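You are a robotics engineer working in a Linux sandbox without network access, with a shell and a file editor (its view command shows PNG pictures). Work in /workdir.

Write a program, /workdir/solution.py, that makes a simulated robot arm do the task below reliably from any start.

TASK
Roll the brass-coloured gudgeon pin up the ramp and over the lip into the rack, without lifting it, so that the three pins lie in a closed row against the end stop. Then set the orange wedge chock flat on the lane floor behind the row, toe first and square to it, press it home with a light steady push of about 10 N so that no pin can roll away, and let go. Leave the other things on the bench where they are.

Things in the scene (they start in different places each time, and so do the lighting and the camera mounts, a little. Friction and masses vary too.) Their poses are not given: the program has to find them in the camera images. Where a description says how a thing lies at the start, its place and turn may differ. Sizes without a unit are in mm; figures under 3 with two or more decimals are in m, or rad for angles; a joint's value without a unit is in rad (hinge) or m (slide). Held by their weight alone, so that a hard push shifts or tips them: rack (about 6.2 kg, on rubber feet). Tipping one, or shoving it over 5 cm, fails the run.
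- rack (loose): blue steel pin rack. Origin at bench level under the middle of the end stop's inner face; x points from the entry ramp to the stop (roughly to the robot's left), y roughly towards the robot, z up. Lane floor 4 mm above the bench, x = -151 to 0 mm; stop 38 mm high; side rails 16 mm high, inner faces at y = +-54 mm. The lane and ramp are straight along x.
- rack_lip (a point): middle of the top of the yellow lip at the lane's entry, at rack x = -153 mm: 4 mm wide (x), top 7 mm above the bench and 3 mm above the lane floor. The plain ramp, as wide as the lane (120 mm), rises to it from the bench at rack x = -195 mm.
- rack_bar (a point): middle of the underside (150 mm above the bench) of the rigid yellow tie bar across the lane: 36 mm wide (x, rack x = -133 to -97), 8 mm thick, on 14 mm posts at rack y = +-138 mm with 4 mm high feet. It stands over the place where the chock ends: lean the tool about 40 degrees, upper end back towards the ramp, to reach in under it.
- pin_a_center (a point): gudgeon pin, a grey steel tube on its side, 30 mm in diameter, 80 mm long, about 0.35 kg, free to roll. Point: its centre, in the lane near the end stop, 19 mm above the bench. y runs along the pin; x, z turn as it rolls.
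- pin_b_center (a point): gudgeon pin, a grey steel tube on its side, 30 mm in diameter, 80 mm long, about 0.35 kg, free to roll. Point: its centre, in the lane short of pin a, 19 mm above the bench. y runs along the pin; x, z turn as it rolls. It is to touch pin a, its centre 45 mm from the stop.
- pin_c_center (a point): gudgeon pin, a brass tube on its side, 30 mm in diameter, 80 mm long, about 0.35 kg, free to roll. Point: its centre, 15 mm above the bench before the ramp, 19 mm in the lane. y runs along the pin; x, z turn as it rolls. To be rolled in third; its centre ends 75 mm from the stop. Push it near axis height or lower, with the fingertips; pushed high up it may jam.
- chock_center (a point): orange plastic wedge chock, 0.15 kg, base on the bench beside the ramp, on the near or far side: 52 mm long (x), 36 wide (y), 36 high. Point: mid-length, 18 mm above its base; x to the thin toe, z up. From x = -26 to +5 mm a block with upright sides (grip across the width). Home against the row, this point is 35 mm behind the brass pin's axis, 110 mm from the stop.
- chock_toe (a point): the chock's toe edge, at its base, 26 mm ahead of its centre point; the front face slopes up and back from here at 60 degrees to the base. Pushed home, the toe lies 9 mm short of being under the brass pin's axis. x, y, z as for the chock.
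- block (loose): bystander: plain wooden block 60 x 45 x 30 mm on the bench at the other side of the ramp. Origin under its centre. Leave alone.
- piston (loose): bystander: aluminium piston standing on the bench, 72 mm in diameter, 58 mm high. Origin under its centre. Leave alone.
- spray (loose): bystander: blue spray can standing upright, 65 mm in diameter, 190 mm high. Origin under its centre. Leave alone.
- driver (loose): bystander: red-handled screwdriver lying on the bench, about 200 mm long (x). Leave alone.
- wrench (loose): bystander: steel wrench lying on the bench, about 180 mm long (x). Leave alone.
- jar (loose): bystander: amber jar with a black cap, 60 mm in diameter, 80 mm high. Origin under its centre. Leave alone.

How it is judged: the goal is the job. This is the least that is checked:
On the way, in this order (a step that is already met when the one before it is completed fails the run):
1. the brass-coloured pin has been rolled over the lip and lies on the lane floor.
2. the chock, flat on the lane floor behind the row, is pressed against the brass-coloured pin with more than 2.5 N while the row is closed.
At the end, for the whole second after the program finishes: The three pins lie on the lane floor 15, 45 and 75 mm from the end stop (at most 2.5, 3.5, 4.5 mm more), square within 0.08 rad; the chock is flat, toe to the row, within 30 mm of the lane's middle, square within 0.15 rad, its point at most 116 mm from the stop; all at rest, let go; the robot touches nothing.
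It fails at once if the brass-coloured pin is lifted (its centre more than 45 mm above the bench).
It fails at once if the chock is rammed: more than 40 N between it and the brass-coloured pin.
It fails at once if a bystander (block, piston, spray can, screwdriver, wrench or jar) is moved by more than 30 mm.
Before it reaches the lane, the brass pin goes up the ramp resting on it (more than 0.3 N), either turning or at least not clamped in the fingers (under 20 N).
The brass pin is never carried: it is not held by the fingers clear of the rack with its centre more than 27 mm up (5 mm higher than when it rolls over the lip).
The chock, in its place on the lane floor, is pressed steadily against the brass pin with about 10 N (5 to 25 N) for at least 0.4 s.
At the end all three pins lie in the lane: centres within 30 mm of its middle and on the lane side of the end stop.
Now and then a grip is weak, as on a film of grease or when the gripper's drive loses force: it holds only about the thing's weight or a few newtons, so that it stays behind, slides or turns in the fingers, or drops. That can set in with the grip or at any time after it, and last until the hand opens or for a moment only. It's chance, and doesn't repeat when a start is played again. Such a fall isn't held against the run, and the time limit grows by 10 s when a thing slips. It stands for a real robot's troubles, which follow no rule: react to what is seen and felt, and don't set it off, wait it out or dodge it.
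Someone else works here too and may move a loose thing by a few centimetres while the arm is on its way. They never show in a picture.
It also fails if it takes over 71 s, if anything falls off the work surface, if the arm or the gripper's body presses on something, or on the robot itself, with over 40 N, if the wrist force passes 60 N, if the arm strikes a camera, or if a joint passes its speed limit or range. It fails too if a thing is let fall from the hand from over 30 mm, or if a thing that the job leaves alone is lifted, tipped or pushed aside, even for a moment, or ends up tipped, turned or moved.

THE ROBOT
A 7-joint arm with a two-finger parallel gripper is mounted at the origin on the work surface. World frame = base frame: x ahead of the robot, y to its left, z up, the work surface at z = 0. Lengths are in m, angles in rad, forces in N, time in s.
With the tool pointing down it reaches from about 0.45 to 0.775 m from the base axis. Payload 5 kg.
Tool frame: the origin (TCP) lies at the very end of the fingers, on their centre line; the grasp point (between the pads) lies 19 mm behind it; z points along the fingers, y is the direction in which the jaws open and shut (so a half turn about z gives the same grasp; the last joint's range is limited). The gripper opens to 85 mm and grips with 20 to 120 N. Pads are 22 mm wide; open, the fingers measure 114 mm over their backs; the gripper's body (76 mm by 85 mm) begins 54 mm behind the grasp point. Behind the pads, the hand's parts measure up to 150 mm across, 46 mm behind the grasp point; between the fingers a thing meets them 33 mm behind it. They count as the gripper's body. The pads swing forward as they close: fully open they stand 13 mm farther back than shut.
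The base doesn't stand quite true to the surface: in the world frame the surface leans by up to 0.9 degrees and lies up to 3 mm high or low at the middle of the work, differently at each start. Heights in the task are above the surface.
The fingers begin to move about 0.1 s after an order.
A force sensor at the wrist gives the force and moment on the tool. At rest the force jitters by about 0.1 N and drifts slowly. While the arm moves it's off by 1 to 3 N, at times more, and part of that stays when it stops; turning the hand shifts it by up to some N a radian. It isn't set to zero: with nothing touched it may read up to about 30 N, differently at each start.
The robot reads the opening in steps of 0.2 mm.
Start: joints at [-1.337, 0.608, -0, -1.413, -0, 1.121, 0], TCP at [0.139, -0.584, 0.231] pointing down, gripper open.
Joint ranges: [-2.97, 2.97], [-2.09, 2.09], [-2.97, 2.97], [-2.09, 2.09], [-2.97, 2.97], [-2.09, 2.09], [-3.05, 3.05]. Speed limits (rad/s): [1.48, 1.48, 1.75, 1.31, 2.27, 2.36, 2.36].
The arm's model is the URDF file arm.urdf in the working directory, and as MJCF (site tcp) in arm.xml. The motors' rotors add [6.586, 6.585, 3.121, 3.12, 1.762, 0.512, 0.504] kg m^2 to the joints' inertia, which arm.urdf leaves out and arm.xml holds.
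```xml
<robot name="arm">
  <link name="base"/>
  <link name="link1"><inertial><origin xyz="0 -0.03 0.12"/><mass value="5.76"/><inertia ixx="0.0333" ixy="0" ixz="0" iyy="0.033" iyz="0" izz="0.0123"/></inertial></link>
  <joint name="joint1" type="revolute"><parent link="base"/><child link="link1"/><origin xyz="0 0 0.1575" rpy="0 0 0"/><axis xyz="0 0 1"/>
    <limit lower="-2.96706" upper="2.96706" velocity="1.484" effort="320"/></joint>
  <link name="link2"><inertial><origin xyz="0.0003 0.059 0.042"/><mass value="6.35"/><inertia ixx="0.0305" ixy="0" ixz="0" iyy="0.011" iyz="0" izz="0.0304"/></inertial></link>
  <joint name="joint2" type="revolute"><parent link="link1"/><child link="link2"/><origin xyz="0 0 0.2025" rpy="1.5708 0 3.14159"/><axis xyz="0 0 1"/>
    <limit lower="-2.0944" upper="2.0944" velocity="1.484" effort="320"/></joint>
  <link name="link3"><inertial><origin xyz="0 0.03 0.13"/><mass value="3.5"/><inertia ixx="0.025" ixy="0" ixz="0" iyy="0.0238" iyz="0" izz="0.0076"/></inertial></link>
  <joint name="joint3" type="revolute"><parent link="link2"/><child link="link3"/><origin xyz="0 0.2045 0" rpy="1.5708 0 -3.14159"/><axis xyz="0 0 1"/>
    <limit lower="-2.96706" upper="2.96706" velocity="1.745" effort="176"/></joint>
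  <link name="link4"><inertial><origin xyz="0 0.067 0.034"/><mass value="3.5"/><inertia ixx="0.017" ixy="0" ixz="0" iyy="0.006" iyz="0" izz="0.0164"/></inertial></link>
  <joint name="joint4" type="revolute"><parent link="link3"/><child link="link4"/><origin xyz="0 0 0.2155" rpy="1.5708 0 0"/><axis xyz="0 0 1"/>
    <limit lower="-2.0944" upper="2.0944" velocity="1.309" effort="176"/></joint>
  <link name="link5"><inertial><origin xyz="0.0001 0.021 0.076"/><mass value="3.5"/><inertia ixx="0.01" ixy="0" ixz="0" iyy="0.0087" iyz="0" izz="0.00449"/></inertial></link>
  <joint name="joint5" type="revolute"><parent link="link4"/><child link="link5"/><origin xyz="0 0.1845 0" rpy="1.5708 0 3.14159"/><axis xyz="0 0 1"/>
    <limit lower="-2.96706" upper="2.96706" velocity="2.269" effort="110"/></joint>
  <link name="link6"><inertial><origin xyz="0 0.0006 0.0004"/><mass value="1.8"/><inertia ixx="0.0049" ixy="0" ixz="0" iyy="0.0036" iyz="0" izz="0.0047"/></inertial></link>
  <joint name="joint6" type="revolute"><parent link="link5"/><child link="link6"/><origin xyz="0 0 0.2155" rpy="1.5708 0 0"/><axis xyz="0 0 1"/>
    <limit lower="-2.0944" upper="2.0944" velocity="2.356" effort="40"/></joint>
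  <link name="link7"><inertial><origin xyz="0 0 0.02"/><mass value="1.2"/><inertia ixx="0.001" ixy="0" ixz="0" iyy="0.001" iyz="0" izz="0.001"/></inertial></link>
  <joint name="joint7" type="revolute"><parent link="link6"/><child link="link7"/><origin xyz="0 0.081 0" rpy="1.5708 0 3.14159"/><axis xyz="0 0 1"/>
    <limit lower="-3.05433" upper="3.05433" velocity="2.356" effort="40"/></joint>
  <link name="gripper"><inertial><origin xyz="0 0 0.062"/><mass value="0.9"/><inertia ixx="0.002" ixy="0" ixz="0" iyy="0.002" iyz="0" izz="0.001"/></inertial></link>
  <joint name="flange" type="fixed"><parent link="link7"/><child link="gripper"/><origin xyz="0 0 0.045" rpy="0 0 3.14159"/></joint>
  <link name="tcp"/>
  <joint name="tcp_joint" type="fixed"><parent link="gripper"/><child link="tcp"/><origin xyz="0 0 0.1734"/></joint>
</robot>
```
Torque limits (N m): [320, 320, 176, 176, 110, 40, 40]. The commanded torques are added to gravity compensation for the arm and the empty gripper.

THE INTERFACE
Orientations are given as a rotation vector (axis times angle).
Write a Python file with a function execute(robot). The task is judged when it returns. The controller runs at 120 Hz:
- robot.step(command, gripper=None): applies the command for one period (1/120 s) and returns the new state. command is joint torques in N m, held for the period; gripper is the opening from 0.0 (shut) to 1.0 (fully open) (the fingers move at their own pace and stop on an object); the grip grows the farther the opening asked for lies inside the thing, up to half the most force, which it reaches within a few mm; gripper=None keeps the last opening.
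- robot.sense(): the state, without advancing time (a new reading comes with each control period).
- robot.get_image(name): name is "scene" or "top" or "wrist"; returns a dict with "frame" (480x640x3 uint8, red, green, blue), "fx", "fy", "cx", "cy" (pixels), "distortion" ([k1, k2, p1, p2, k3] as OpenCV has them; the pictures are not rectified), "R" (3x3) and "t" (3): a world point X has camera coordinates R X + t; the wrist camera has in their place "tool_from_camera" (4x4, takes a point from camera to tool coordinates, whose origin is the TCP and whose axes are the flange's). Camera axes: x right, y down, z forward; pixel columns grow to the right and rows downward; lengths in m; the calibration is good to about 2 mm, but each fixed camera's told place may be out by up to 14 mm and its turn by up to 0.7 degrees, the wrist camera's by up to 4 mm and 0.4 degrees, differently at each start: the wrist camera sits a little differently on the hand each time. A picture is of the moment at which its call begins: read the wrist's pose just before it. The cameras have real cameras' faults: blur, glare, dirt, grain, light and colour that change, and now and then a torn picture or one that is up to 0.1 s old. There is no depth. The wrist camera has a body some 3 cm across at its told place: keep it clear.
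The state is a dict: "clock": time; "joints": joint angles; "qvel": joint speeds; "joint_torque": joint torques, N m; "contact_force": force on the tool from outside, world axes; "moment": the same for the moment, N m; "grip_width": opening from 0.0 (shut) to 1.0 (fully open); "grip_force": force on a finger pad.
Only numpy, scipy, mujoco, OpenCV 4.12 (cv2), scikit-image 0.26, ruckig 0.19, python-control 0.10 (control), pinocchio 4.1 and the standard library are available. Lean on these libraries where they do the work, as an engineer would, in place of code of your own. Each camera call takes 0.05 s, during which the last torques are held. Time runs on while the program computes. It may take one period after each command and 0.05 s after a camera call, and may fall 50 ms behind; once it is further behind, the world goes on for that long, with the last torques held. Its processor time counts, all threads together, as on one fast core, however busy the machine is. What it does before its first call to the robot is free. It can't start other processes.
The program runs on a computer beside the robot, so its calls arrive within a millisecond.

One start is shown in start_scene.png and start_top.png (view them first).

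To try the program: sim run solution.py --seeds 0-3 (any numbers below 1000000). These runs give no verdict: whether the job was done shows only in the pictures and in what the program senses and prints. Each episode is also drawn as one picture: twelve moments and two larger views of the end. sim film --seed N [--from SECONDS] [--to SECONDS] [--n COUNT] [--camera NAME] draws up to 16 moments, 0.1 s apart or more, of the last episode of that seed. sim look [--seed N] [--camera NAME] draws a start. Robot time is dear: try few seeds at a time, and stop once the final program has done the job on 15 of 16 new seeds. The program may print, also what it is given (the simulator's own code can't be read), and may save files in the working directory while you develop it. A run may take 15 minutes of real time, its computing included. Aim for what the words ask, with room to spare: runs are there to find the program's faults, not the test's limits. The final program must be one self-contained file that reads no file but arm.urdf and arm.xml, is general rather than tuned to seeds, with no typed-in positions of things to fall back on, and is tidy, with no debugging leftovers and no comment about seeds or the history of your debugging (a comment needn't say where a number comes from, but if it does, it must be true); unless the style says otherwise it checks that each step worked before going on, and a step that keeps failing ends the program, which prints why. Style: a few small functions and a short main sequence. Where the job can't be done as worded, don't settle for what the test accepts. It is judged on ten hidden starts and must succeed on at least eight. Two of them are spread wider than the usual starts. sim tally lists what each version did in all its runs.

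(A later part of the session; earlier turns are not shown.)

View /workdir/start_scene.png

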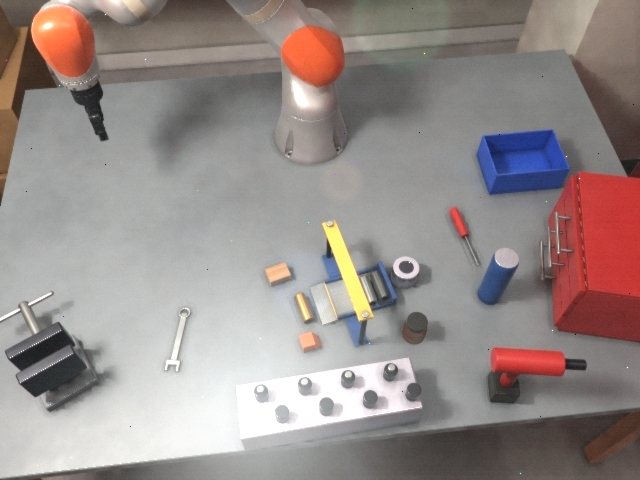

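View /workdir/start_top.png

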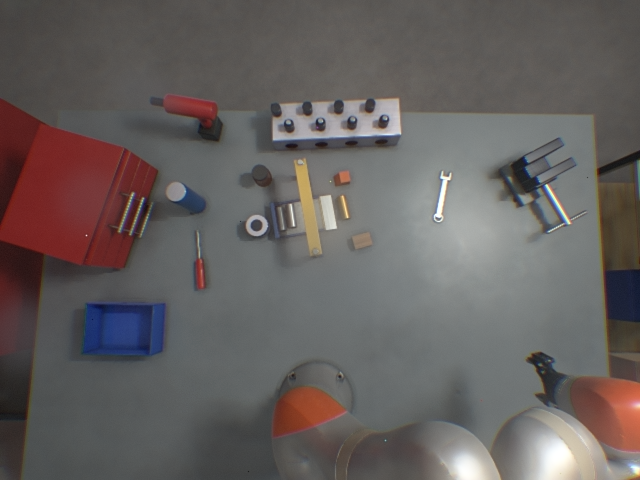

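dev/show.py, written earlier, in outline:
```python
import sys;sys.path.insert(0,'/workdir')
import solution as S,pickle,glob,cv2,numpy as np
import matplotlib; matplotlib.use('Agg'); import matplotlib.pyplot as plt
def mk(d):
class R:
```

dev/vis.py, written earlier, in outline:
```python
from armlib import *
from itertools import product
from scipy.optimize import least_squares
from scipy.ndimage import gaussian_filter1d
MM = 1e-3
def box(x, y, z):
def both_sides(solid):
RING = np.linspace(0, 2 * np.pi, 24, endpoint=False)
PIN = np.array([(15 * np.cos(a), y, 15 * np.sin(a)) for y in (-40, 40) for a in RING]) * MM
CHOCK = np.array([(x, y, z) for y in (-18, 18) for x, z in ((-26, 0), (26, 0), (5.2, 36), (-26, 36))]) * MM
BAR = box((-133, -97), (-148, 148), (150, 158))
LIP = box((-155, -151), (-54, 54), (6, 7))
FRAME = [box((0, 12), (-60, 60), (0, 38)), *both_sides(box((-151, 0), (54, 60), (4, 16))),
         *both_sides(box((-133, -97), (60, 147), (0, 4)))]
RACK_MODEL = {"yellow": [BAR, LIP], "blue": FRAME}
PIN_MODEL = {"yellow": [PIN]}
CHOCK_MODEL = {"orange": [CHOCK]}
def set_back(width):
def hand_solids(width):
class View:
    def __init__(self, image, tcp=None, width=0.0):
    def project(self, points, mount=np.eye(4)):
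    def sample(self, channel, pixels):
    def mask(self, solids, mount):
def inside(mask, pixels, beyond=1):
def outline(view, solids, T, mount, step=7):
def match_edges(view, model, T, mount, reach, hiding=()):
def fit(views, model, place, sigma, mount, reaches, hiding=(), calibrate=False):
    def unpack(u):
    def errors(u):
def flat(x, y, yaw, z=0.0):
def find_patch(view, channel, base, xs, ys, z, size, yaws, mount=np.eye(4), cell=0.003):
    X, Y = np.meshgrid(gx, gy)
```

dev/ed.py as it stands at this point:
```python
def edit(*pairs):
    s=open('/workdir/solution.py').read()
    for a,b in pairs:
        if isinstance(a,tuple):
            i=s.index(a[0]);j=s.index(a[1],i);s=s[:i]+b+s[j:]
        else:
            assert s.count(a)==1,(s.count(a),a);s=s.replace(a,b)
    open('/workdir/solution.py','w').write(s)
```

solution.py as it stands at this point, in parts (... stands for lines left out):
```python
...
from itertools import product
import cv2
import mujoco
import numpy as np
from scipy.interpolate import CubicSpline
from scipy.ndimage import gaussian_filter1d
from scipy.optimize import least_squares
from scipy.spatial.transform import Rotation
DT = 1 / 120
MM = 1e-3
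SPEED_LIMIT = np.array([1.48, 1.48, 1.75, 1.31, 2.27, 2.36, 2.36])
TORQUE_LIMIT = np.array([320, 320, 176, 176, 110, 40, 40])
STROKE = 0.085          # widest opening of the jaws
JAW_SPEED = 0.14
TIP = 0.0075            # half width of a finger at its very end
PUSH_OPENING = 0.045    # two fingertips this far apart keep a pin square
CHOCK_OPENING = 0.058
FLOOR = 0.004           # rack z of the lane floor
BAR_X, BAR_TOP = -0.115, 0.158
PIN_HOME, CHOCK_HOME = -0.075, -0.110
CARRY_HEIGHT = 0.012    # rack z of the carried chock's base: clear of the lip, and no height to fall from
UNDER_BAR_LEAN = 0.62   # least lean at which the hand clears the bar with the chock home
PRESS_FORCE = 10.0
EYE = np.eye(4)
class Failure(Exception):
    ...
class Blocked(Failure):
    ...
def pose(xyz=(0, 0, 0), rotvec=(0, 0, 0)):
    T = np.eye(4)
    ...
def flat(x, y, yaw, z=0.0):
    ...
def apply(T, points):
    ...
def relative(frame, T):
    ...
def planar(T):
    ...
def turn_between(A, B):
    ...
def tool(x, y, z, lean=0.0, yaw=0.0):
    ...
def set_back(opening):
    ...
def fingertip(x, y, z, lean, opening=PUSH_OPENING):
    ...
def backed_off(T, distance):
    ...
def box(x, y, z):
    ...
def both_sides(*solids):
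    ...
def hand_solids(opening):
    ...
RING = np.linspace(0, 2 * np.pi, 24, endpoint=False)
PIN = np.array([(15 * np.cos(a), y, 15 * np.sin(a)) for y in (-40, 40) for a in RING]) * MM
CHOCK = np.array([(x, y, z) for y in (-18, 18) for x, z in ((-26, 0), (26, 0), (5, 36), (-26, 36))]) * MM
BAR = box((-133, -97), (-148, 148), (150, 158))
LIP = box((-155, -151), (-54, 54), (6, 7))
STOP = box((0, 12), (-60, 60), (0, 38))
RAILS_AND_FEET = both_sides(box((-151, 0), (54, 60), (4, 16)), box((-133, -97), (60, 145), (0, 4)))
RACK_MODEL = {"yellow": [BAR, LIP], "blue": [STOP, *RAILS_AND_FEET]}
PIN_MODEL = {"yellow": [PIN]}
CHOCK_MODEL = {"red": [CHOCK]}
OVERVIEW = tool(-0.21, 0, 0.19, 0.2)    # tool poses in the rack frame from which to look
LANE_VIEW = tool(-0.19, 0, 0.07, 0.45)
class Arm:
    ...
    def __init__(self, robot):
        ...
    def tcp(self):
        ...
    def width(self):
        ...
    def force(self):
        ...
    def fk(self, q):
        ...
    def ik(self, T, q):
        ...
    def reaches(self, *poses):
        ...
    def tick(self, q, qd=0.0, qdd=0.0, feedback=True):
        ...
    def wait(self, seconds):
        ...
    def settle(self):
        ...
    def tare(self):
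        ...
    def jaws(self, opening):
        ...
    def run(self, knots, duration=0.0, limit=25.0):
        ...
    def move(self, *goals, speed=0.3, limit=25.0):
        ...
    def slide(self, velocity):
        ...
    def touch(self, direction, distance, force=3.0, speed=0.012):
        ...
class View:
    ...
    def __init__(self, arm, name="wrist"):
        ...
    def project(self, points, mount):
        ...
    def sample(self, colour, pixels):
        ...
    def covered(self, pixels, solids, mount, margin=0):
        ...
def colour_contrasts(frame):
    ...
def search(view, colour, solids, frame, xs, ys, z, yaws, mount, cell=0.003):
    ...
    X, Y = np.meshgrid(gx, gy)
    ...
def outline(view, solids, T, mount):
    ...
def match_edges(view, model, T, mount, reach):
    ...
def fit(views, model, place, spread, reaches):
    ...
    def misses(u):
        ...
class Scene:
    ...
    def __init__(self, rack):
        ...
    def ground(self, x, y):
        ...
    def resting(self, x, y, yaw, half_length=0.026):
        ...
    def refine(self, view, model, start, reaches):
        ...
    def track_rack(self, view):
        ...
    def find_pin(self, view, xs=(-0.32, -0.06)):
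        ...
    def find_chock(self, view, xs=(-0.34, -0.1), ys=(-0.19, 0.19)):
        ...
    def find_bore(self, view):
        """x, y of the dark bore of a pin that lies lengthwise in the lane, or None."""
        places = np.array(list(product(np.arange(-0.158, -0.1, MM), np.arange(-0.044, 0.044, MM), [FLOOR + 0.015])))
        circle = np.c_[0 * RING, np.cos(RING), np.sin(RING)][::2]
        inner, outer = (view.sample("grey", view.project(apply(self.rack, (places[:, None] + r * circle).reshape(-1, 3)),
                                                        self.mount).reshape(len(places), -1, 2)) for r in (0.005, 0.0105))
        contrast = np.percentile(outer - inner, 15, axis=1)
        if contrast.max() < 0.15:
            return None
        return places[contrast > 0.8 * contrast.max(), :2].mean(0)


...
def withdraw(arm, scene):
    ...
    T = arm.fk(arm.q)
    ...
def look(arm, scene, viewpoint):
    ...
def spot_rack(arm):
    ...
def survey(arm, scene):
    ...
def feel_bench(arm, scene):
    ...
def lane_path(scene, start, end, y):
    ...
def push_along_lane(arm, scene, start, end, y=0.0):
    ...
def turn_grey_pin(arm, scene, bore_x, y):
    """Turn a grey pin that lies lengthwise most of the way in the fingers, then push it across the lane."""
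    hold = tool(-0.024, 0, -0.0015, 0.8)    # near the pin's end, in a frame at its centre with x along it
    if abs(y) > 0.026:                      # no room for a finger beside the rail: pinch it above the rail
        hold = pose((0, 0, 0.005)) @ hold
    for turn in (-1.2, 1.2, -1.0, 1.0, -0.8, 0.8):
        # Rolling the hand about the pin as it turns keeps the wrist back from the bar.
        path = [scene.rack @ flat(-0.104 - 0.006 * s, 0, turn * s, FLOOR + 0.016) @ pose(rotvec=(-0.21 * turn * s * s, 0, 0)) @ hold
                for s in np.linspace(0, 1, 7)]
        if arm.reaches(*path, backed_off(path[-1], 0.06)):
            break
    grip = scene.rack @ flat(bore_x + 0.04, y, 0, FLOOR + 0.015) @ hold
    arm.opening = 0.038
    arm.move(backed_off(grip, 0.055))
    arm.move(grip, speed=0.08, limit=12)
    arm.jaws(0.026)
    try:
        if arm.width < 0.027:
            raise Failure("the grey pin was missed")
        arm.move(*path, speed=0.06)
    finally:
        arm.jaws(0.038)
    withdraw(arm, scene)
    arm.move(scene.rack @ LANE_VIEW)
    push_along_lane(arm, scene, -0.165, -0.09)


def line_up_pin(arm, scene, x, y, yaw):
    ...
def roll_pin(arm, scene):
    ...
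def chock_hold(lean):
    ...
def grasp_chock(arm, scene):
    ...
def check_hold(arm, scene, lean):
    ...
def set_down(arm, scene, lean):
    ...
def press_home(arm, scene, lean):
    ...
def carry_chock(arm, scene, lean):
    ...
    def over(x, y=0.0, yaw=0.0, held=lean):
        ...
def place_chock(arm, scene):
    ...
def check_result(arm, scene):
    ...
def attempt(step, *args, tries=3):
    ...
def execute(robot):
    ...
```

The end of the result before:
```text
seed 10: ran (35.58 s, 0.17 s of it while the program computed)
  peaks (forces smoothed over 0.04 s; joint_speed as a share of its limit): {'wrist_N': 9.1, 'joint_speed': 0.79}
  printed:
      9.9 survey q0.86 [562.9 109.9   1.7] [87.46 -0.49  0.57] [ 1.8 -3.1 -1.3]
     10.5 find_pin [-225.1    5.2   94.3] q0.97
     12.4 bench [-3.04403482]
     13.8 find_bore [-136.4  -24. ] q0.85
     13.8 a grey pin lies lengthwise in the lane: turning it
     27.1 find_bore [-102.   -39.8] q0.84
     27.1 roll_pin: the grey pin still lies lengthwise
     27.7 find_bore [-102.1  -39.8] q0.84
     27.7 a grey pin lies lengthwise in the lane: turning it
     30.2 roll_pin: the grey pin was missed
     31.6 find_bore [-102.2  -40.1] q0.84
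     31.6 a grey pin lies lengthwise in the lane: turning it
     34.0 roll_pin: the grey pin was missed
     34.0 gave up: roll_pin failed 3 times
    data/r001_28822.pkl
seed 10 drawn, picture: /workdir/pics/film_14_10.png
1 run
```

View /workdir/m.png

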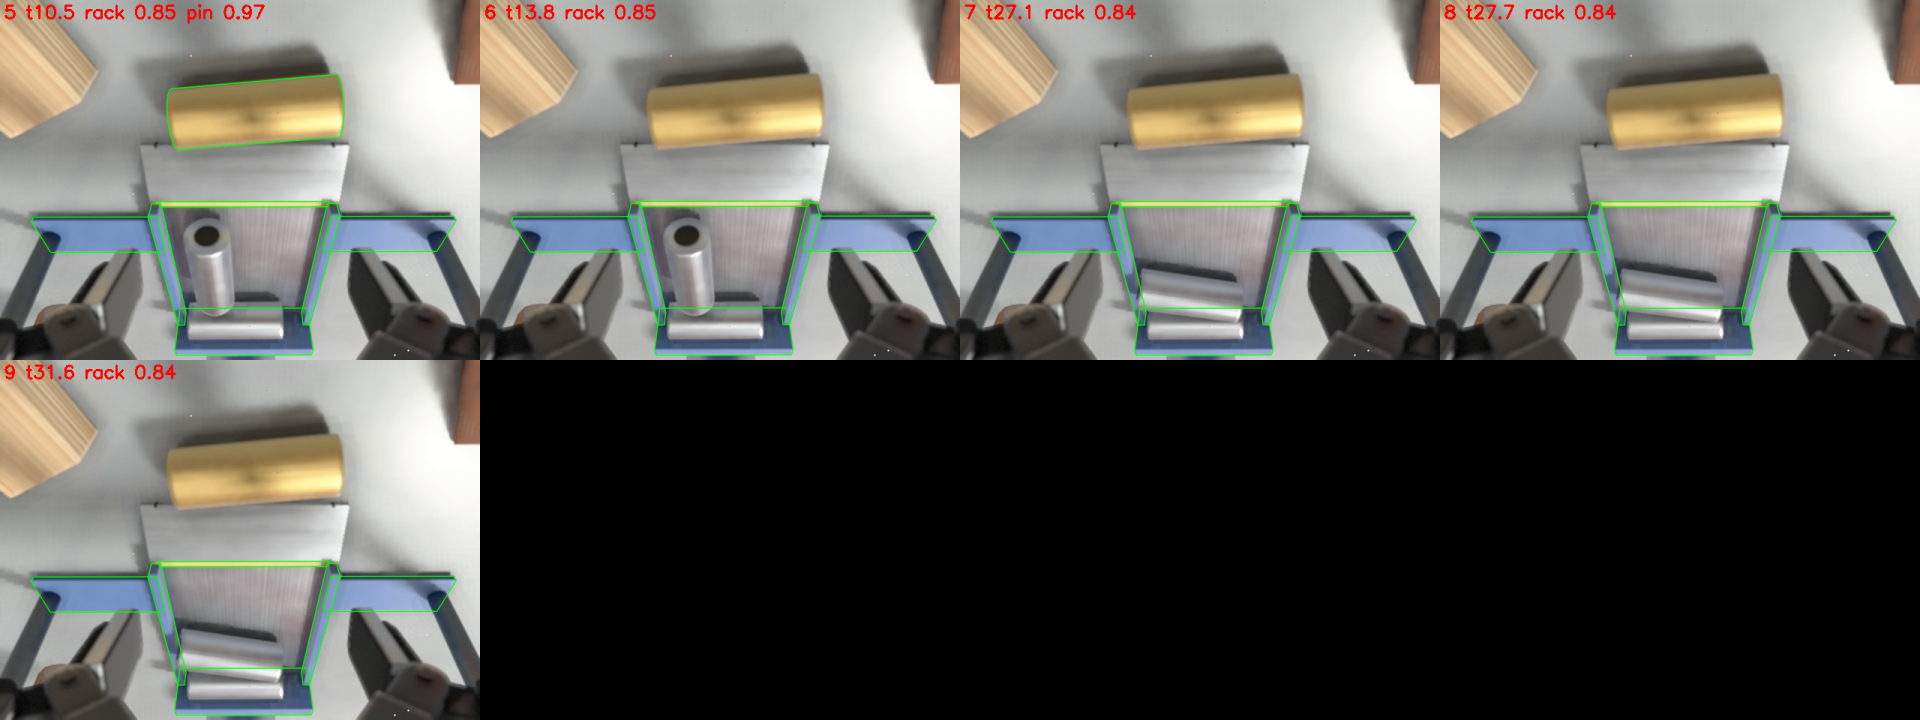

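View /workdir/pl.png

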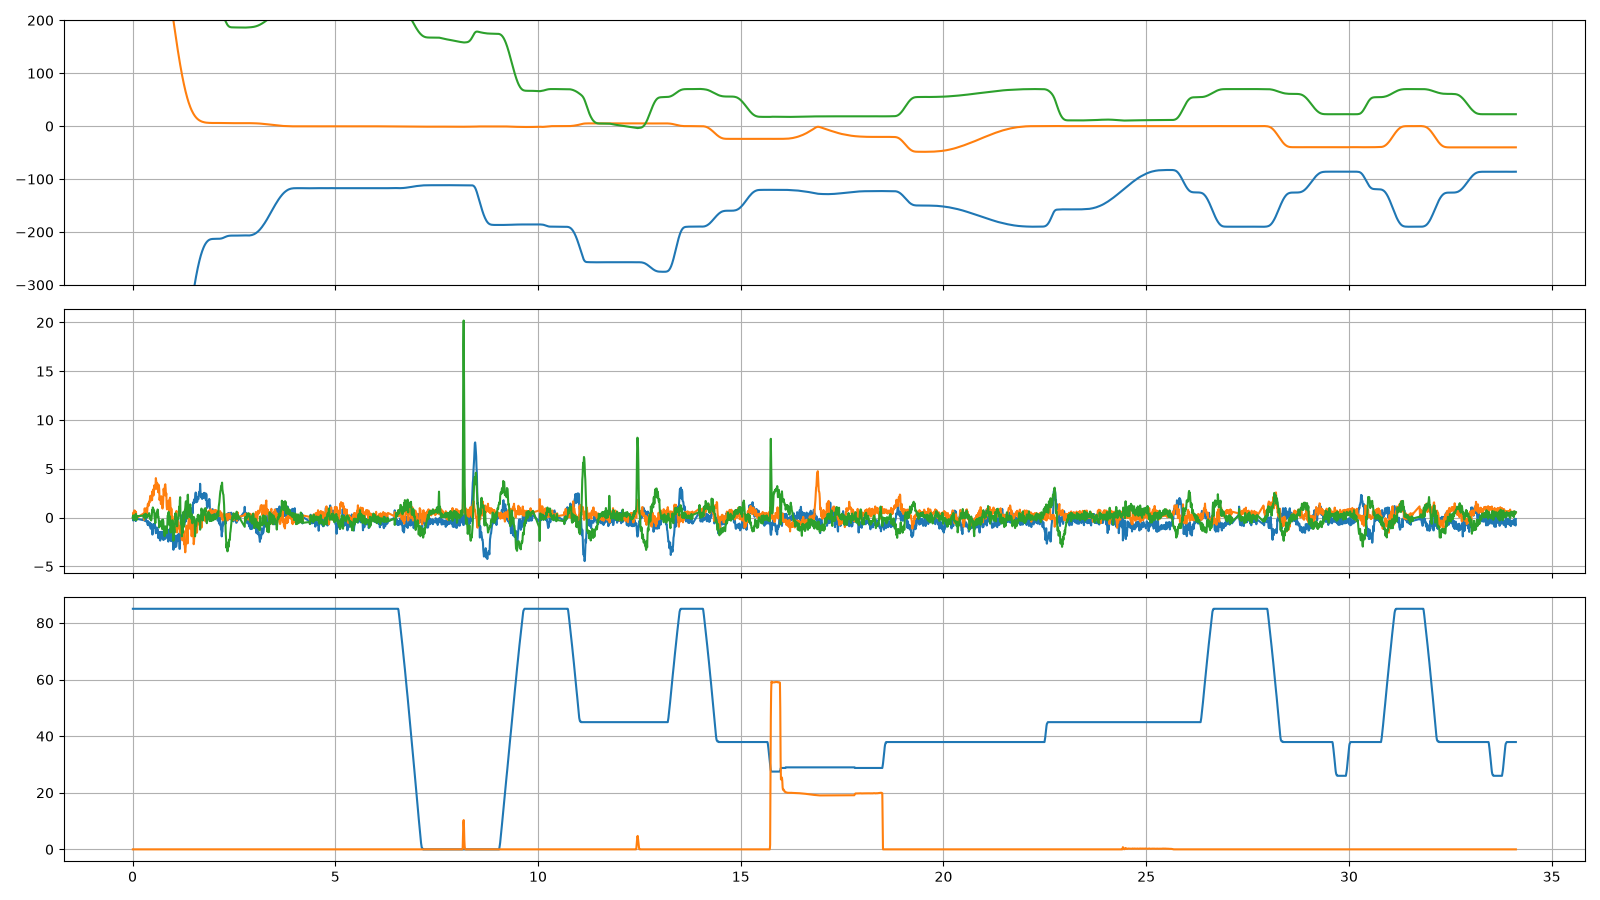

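```bash
cd /workdir; cat > dev/b.py <<'E'
import sys;sys.path.insert(0,'dev')
from show import *
from solution import *
np.set_printoptions(precision=2,suppress=True)
def sc(view,rack,mount):
    places=np.array(list(product(np.arange(-0.158,-0.1,MM),np.arange(-0.044,0.044,MM),[FLOOR+0.015])))
    circle=np.c_[0*RING,np.cos(RING),np.sin(RING)][::2]
    i0,i,o=(view.sample("grey",view.project(apply(rack,(places[:,None]+r*circle).reshape(-1,3)),mount).reshape(len(places),-1,2)) for r in (0.002,0.005,0.0105))
    c=np.percentile(o-i,15,axis=1);c2=o.min(1)-np.maximum(i0,i).max(1)
    return np.r_[c.max(),places[c.argmax(),:2]*1e3,c2.max(),places[c2.argmax(),:2]*1e3]
for f in sorted(glob.glob('data/r0*')):
    V,F,L,info=pickle.load(open(f,'rb'))
    for i,d in enumerate(V):
        for n,s,a in d.get('calls',[]):
            if n=='find_bore':print(f,i,sc(mk(d),s['rack'],s['mount']))
import vis
from vis import View as OV
for f in sorted(glob.glob('data/p2*')):
    D,r0,L=pickle.load(open(f,'rb'));V=[OV(d,d['tcp'],d['w']) for d in D[2:9]]
    r1,M,q=vis.fit(V[:1],vis.RACK_MODEL,lambda p:r0@flat(*p),[.03,.03,.1],np.eye(4),(40,20,8))
    T,M,q=vis.fit(V,vis.RACK_MODEL,lambda p:r1@pose(p[:3],p[3:]),[.01,.01,.003,.01,.01,.05],np.eye(4),(24,12,6,5,5),calibrate=True)
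    V[5].maps=colour_contrasts(V[5].frame);print(f,sc(V[5],T,M))
E
python dev/b.py
```

```text
data/r000_25760.pkl 7 [   1.38 -137.    -24.      1.25 -137.    -23.  ]
data/r000_25760.pkl 8 [   1.11 -158.     12.     -0.06 -158.     11.  ]
data/r001_28822.pkl 6 [   1.4  -137.    -24.      1.26 -137.    -24.  ]
data/r001_28822.pkl 7 [   0.27 -101.    -34.     -0.04 -145.     18.  ]
data/r001_28822.pkl 8 [   0.27 -101.    -34.     -0.03 -138.     20.  ]
data/r001_28822.pkl 9 [   0.27 -101.    -34.     -0.04 -137.     20.  ]
data/p2_0.499_-0.011.pkl [   0.75 -138.     17.      0.64 -138.     18.  ]
data/p2_0.510_-0.080.pkl [   0.02 -110.     42.     -0.02 -135.     18.  ]
data/p2_0.561_0.115.pkl [   1.4  -137.    -24.      1.26 -137.    -23.  ]
data/p2_0.591_0.045.pkl [   0.05 -118.     43.     -0.02 -121.     -4.  ]
```

```bash
cd /workdir; python - <<'E'
import sys;sys.path.insert(0,'dev')
from ed import edit
edit(("np.arange(-0.158, -0.1, MM)","np.arange(-0.165, -0.1, MM)"),
("contrast = np.percentile(outer - inner, 15, axis=1)","contrast = outer.min(1) - inner.max(1)"),
("for r in (0.005, 0.0105)","for r in (0.0045, 0.0105)"),
("""    arm.jaws(0.026)
    try:
        if arm.width < 0.027:""","""    arm.jaws(0.024)
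    try:
        if arm.width < 0.025:"""))
E
sim run dev/run.py --seeds 14; python dev/show.py r002 6
```

View /workdir/m.png

```text
seed 14: ran (58.35 s, 0.42 s of it while the program computed)
  peaks (forces smoothed over 0.04 s; joint_speed as a share of its limit): {'wrist_N': 12.25, 'joint_speed': 0.79}
  printed:
      9.7 survey q0.78 [502.5 -24.8   0.1] [108.04  -1.16  -0.29] [-2.  -2.5  1.5]
     10.3 find_pin [-223.4    5.     0.4] q1.00
     12.3 bench [-2.49381522]
     13.6 find_bore [-137.5   16.7] q0.80
     13.6 a grey pin lies lengthwise in the lane: turning it
     24.9 find_bore None q0.79
     24.9 find_pin [-224.3    5.1    3. ] q1.00
     31.9 row closed with the brass pin felt 76.1 mm from the stop
     33.5 find_chock [-241.7 -104.  -122.1] q1.00
     36.1 find_chock [-242.2 -103.6 -123.8] q1.00
     37.6 lean 0.4 width 34.9
     38.1 hold [-0.5  0.   0.5] -0.04 q1.00
     39.5 hold [-0.4 -0.   0.5] -0.036 q1.00
     42.7 find_chock [-230.3   -0.3    1. ] q1.00
     46.0 find_chock [-229.9   -0.1   -4.8] q1.00
     47.5 lean 0.7 width 35.1
     48.0 hold [-0.5  0.1 -0.5] -0.006 q1.00
     48.6 hold [-1.   0.4 -0.7] -0.005 q1.00
     50.6 hold [-1.3 -0.  -0.3] 0.004 q1.00
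     54.4 chock pressed with 10.2 N, felt 108.8 mm from the stop
     56.4 find_chock [-111.5    0.3  -54.6] q1.00
     56.4 chock seen 111.5 mm from the stop, 0.3 mm off the middle, turned -0.055 rad
     56.4 done
    data/r002_30936.pkl
seed 14 drawn, picture: /workdir/pics/film_15_14.png
1 run
```

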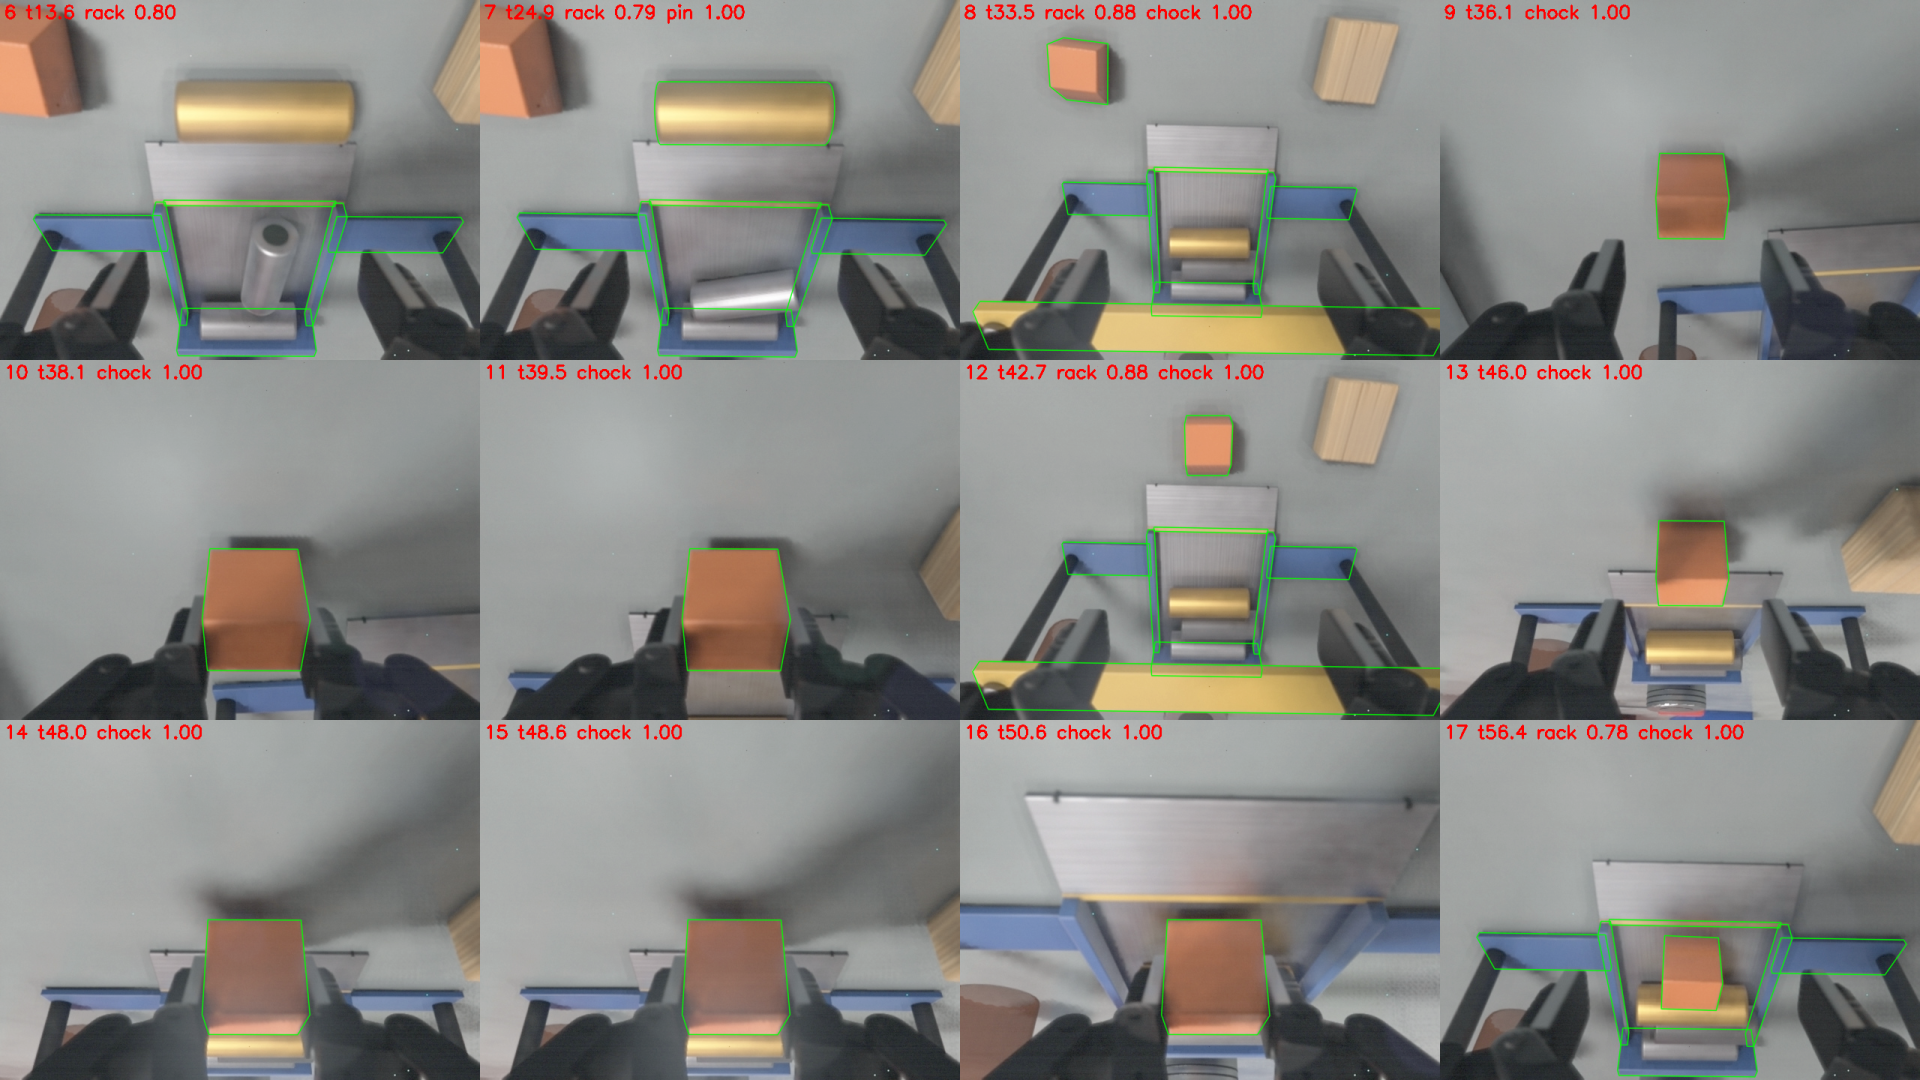

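```bash
cd /workdir; cp pl.png pl14.png; sim run dev/run.py --seeds 0; python dev/show.py r003 6
```

View /workdir/m.png

View /workdir/pl14.png

```text
seed 0: stopped at 33.93 s: the program stopped with an error, or used up its computing time (33.93 s, 0.07 s of it while the program computed)
  peaks (forces smoothed over 0.04 s; joint_speed as a share of its limit): {'wrist_N': 7.63, 'joint_speed': 0.79}
  printed:
    Traceback (most recent call last):
      File "/workdir/dev/run.py", line 29, in w
        try: r=g(*a,**k)
               ~^^^^^^^^
      File "/workdir/solution.py", line 659, in check_hold
        raise Failure("the chock slipped in the fingers")
    solution.Failure: the chock slipped in the fingers
    
    During handling of the above exception, another exception occurred:
    
    Traceback (most recent call last):
      File "/workdir/dev/run.py", line 45, in execute
        try: S.execute(t)
             ~~~~~~~~~^^^
      File "/workdir/solution.py", line 754, in execute
        attempt(place_chock, arm, scene, tries=5)
        ~~~~~~~^^^^^^^^^^^^^^^^^^^^^^^^^^^^^^^^^^
      File "/workdir/solution.py", line 740, in attempt
        return step(*args)
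      File "/workdir/solution.py", line 714, in place_chock
        in_lane = carry_chock(arm, scene, lean)
      File "/workdir/solution.py", line 700, in carry_chock
        check_hold(arm, scene, lean)
        ~~~~~~~~~~^^^^^^^^^^^^^^^^^^
      File "/workdir/dev/run.py", line 33, in w
        if os.path.exists('dev/STOP'): raise RuntimeError
                                       ^^^^^^^^^^^^^^^^^^
    RuntimeError
      9.5 survey q0.82 [602.1  -9.4   2.9] [83.36 -0.27  0.04] [-1.8 -3.   1.9]
     10.2 find_pin [-220.3   -9.6  -80.3] q1.00
     12.1 bench [-3.14907373]
     13.4 find_bore None q0.84
     13.4 find_pin [-220.9   -9.6  -81.4] q1.00
     13.4 the brass pin would catch a rail: lining it up
     18.9 find_pin [-222.6    0.2   -2.7] q1.00
     25.9 row closed with the brass pin felt 75.6 mm from the stop
     27.5 find_chock [-217.2  112.9  -31.7] q1.00
     28.8 find_chock [-217.1  112.3  -43.5] q0.25
     30.3 lean 0.7 width 35.1
     30.8 hold [ 0.4  0.3 -0.4] -0.022 q0.94
     32.2 BAD hold [0.9 0.3 4.9] -0.251 q1.00 0.035144613583138175
    data/r003_2088.pkl
seed 0 drawn, picture: /workdir/pics/film_16_0.png
1 run
```

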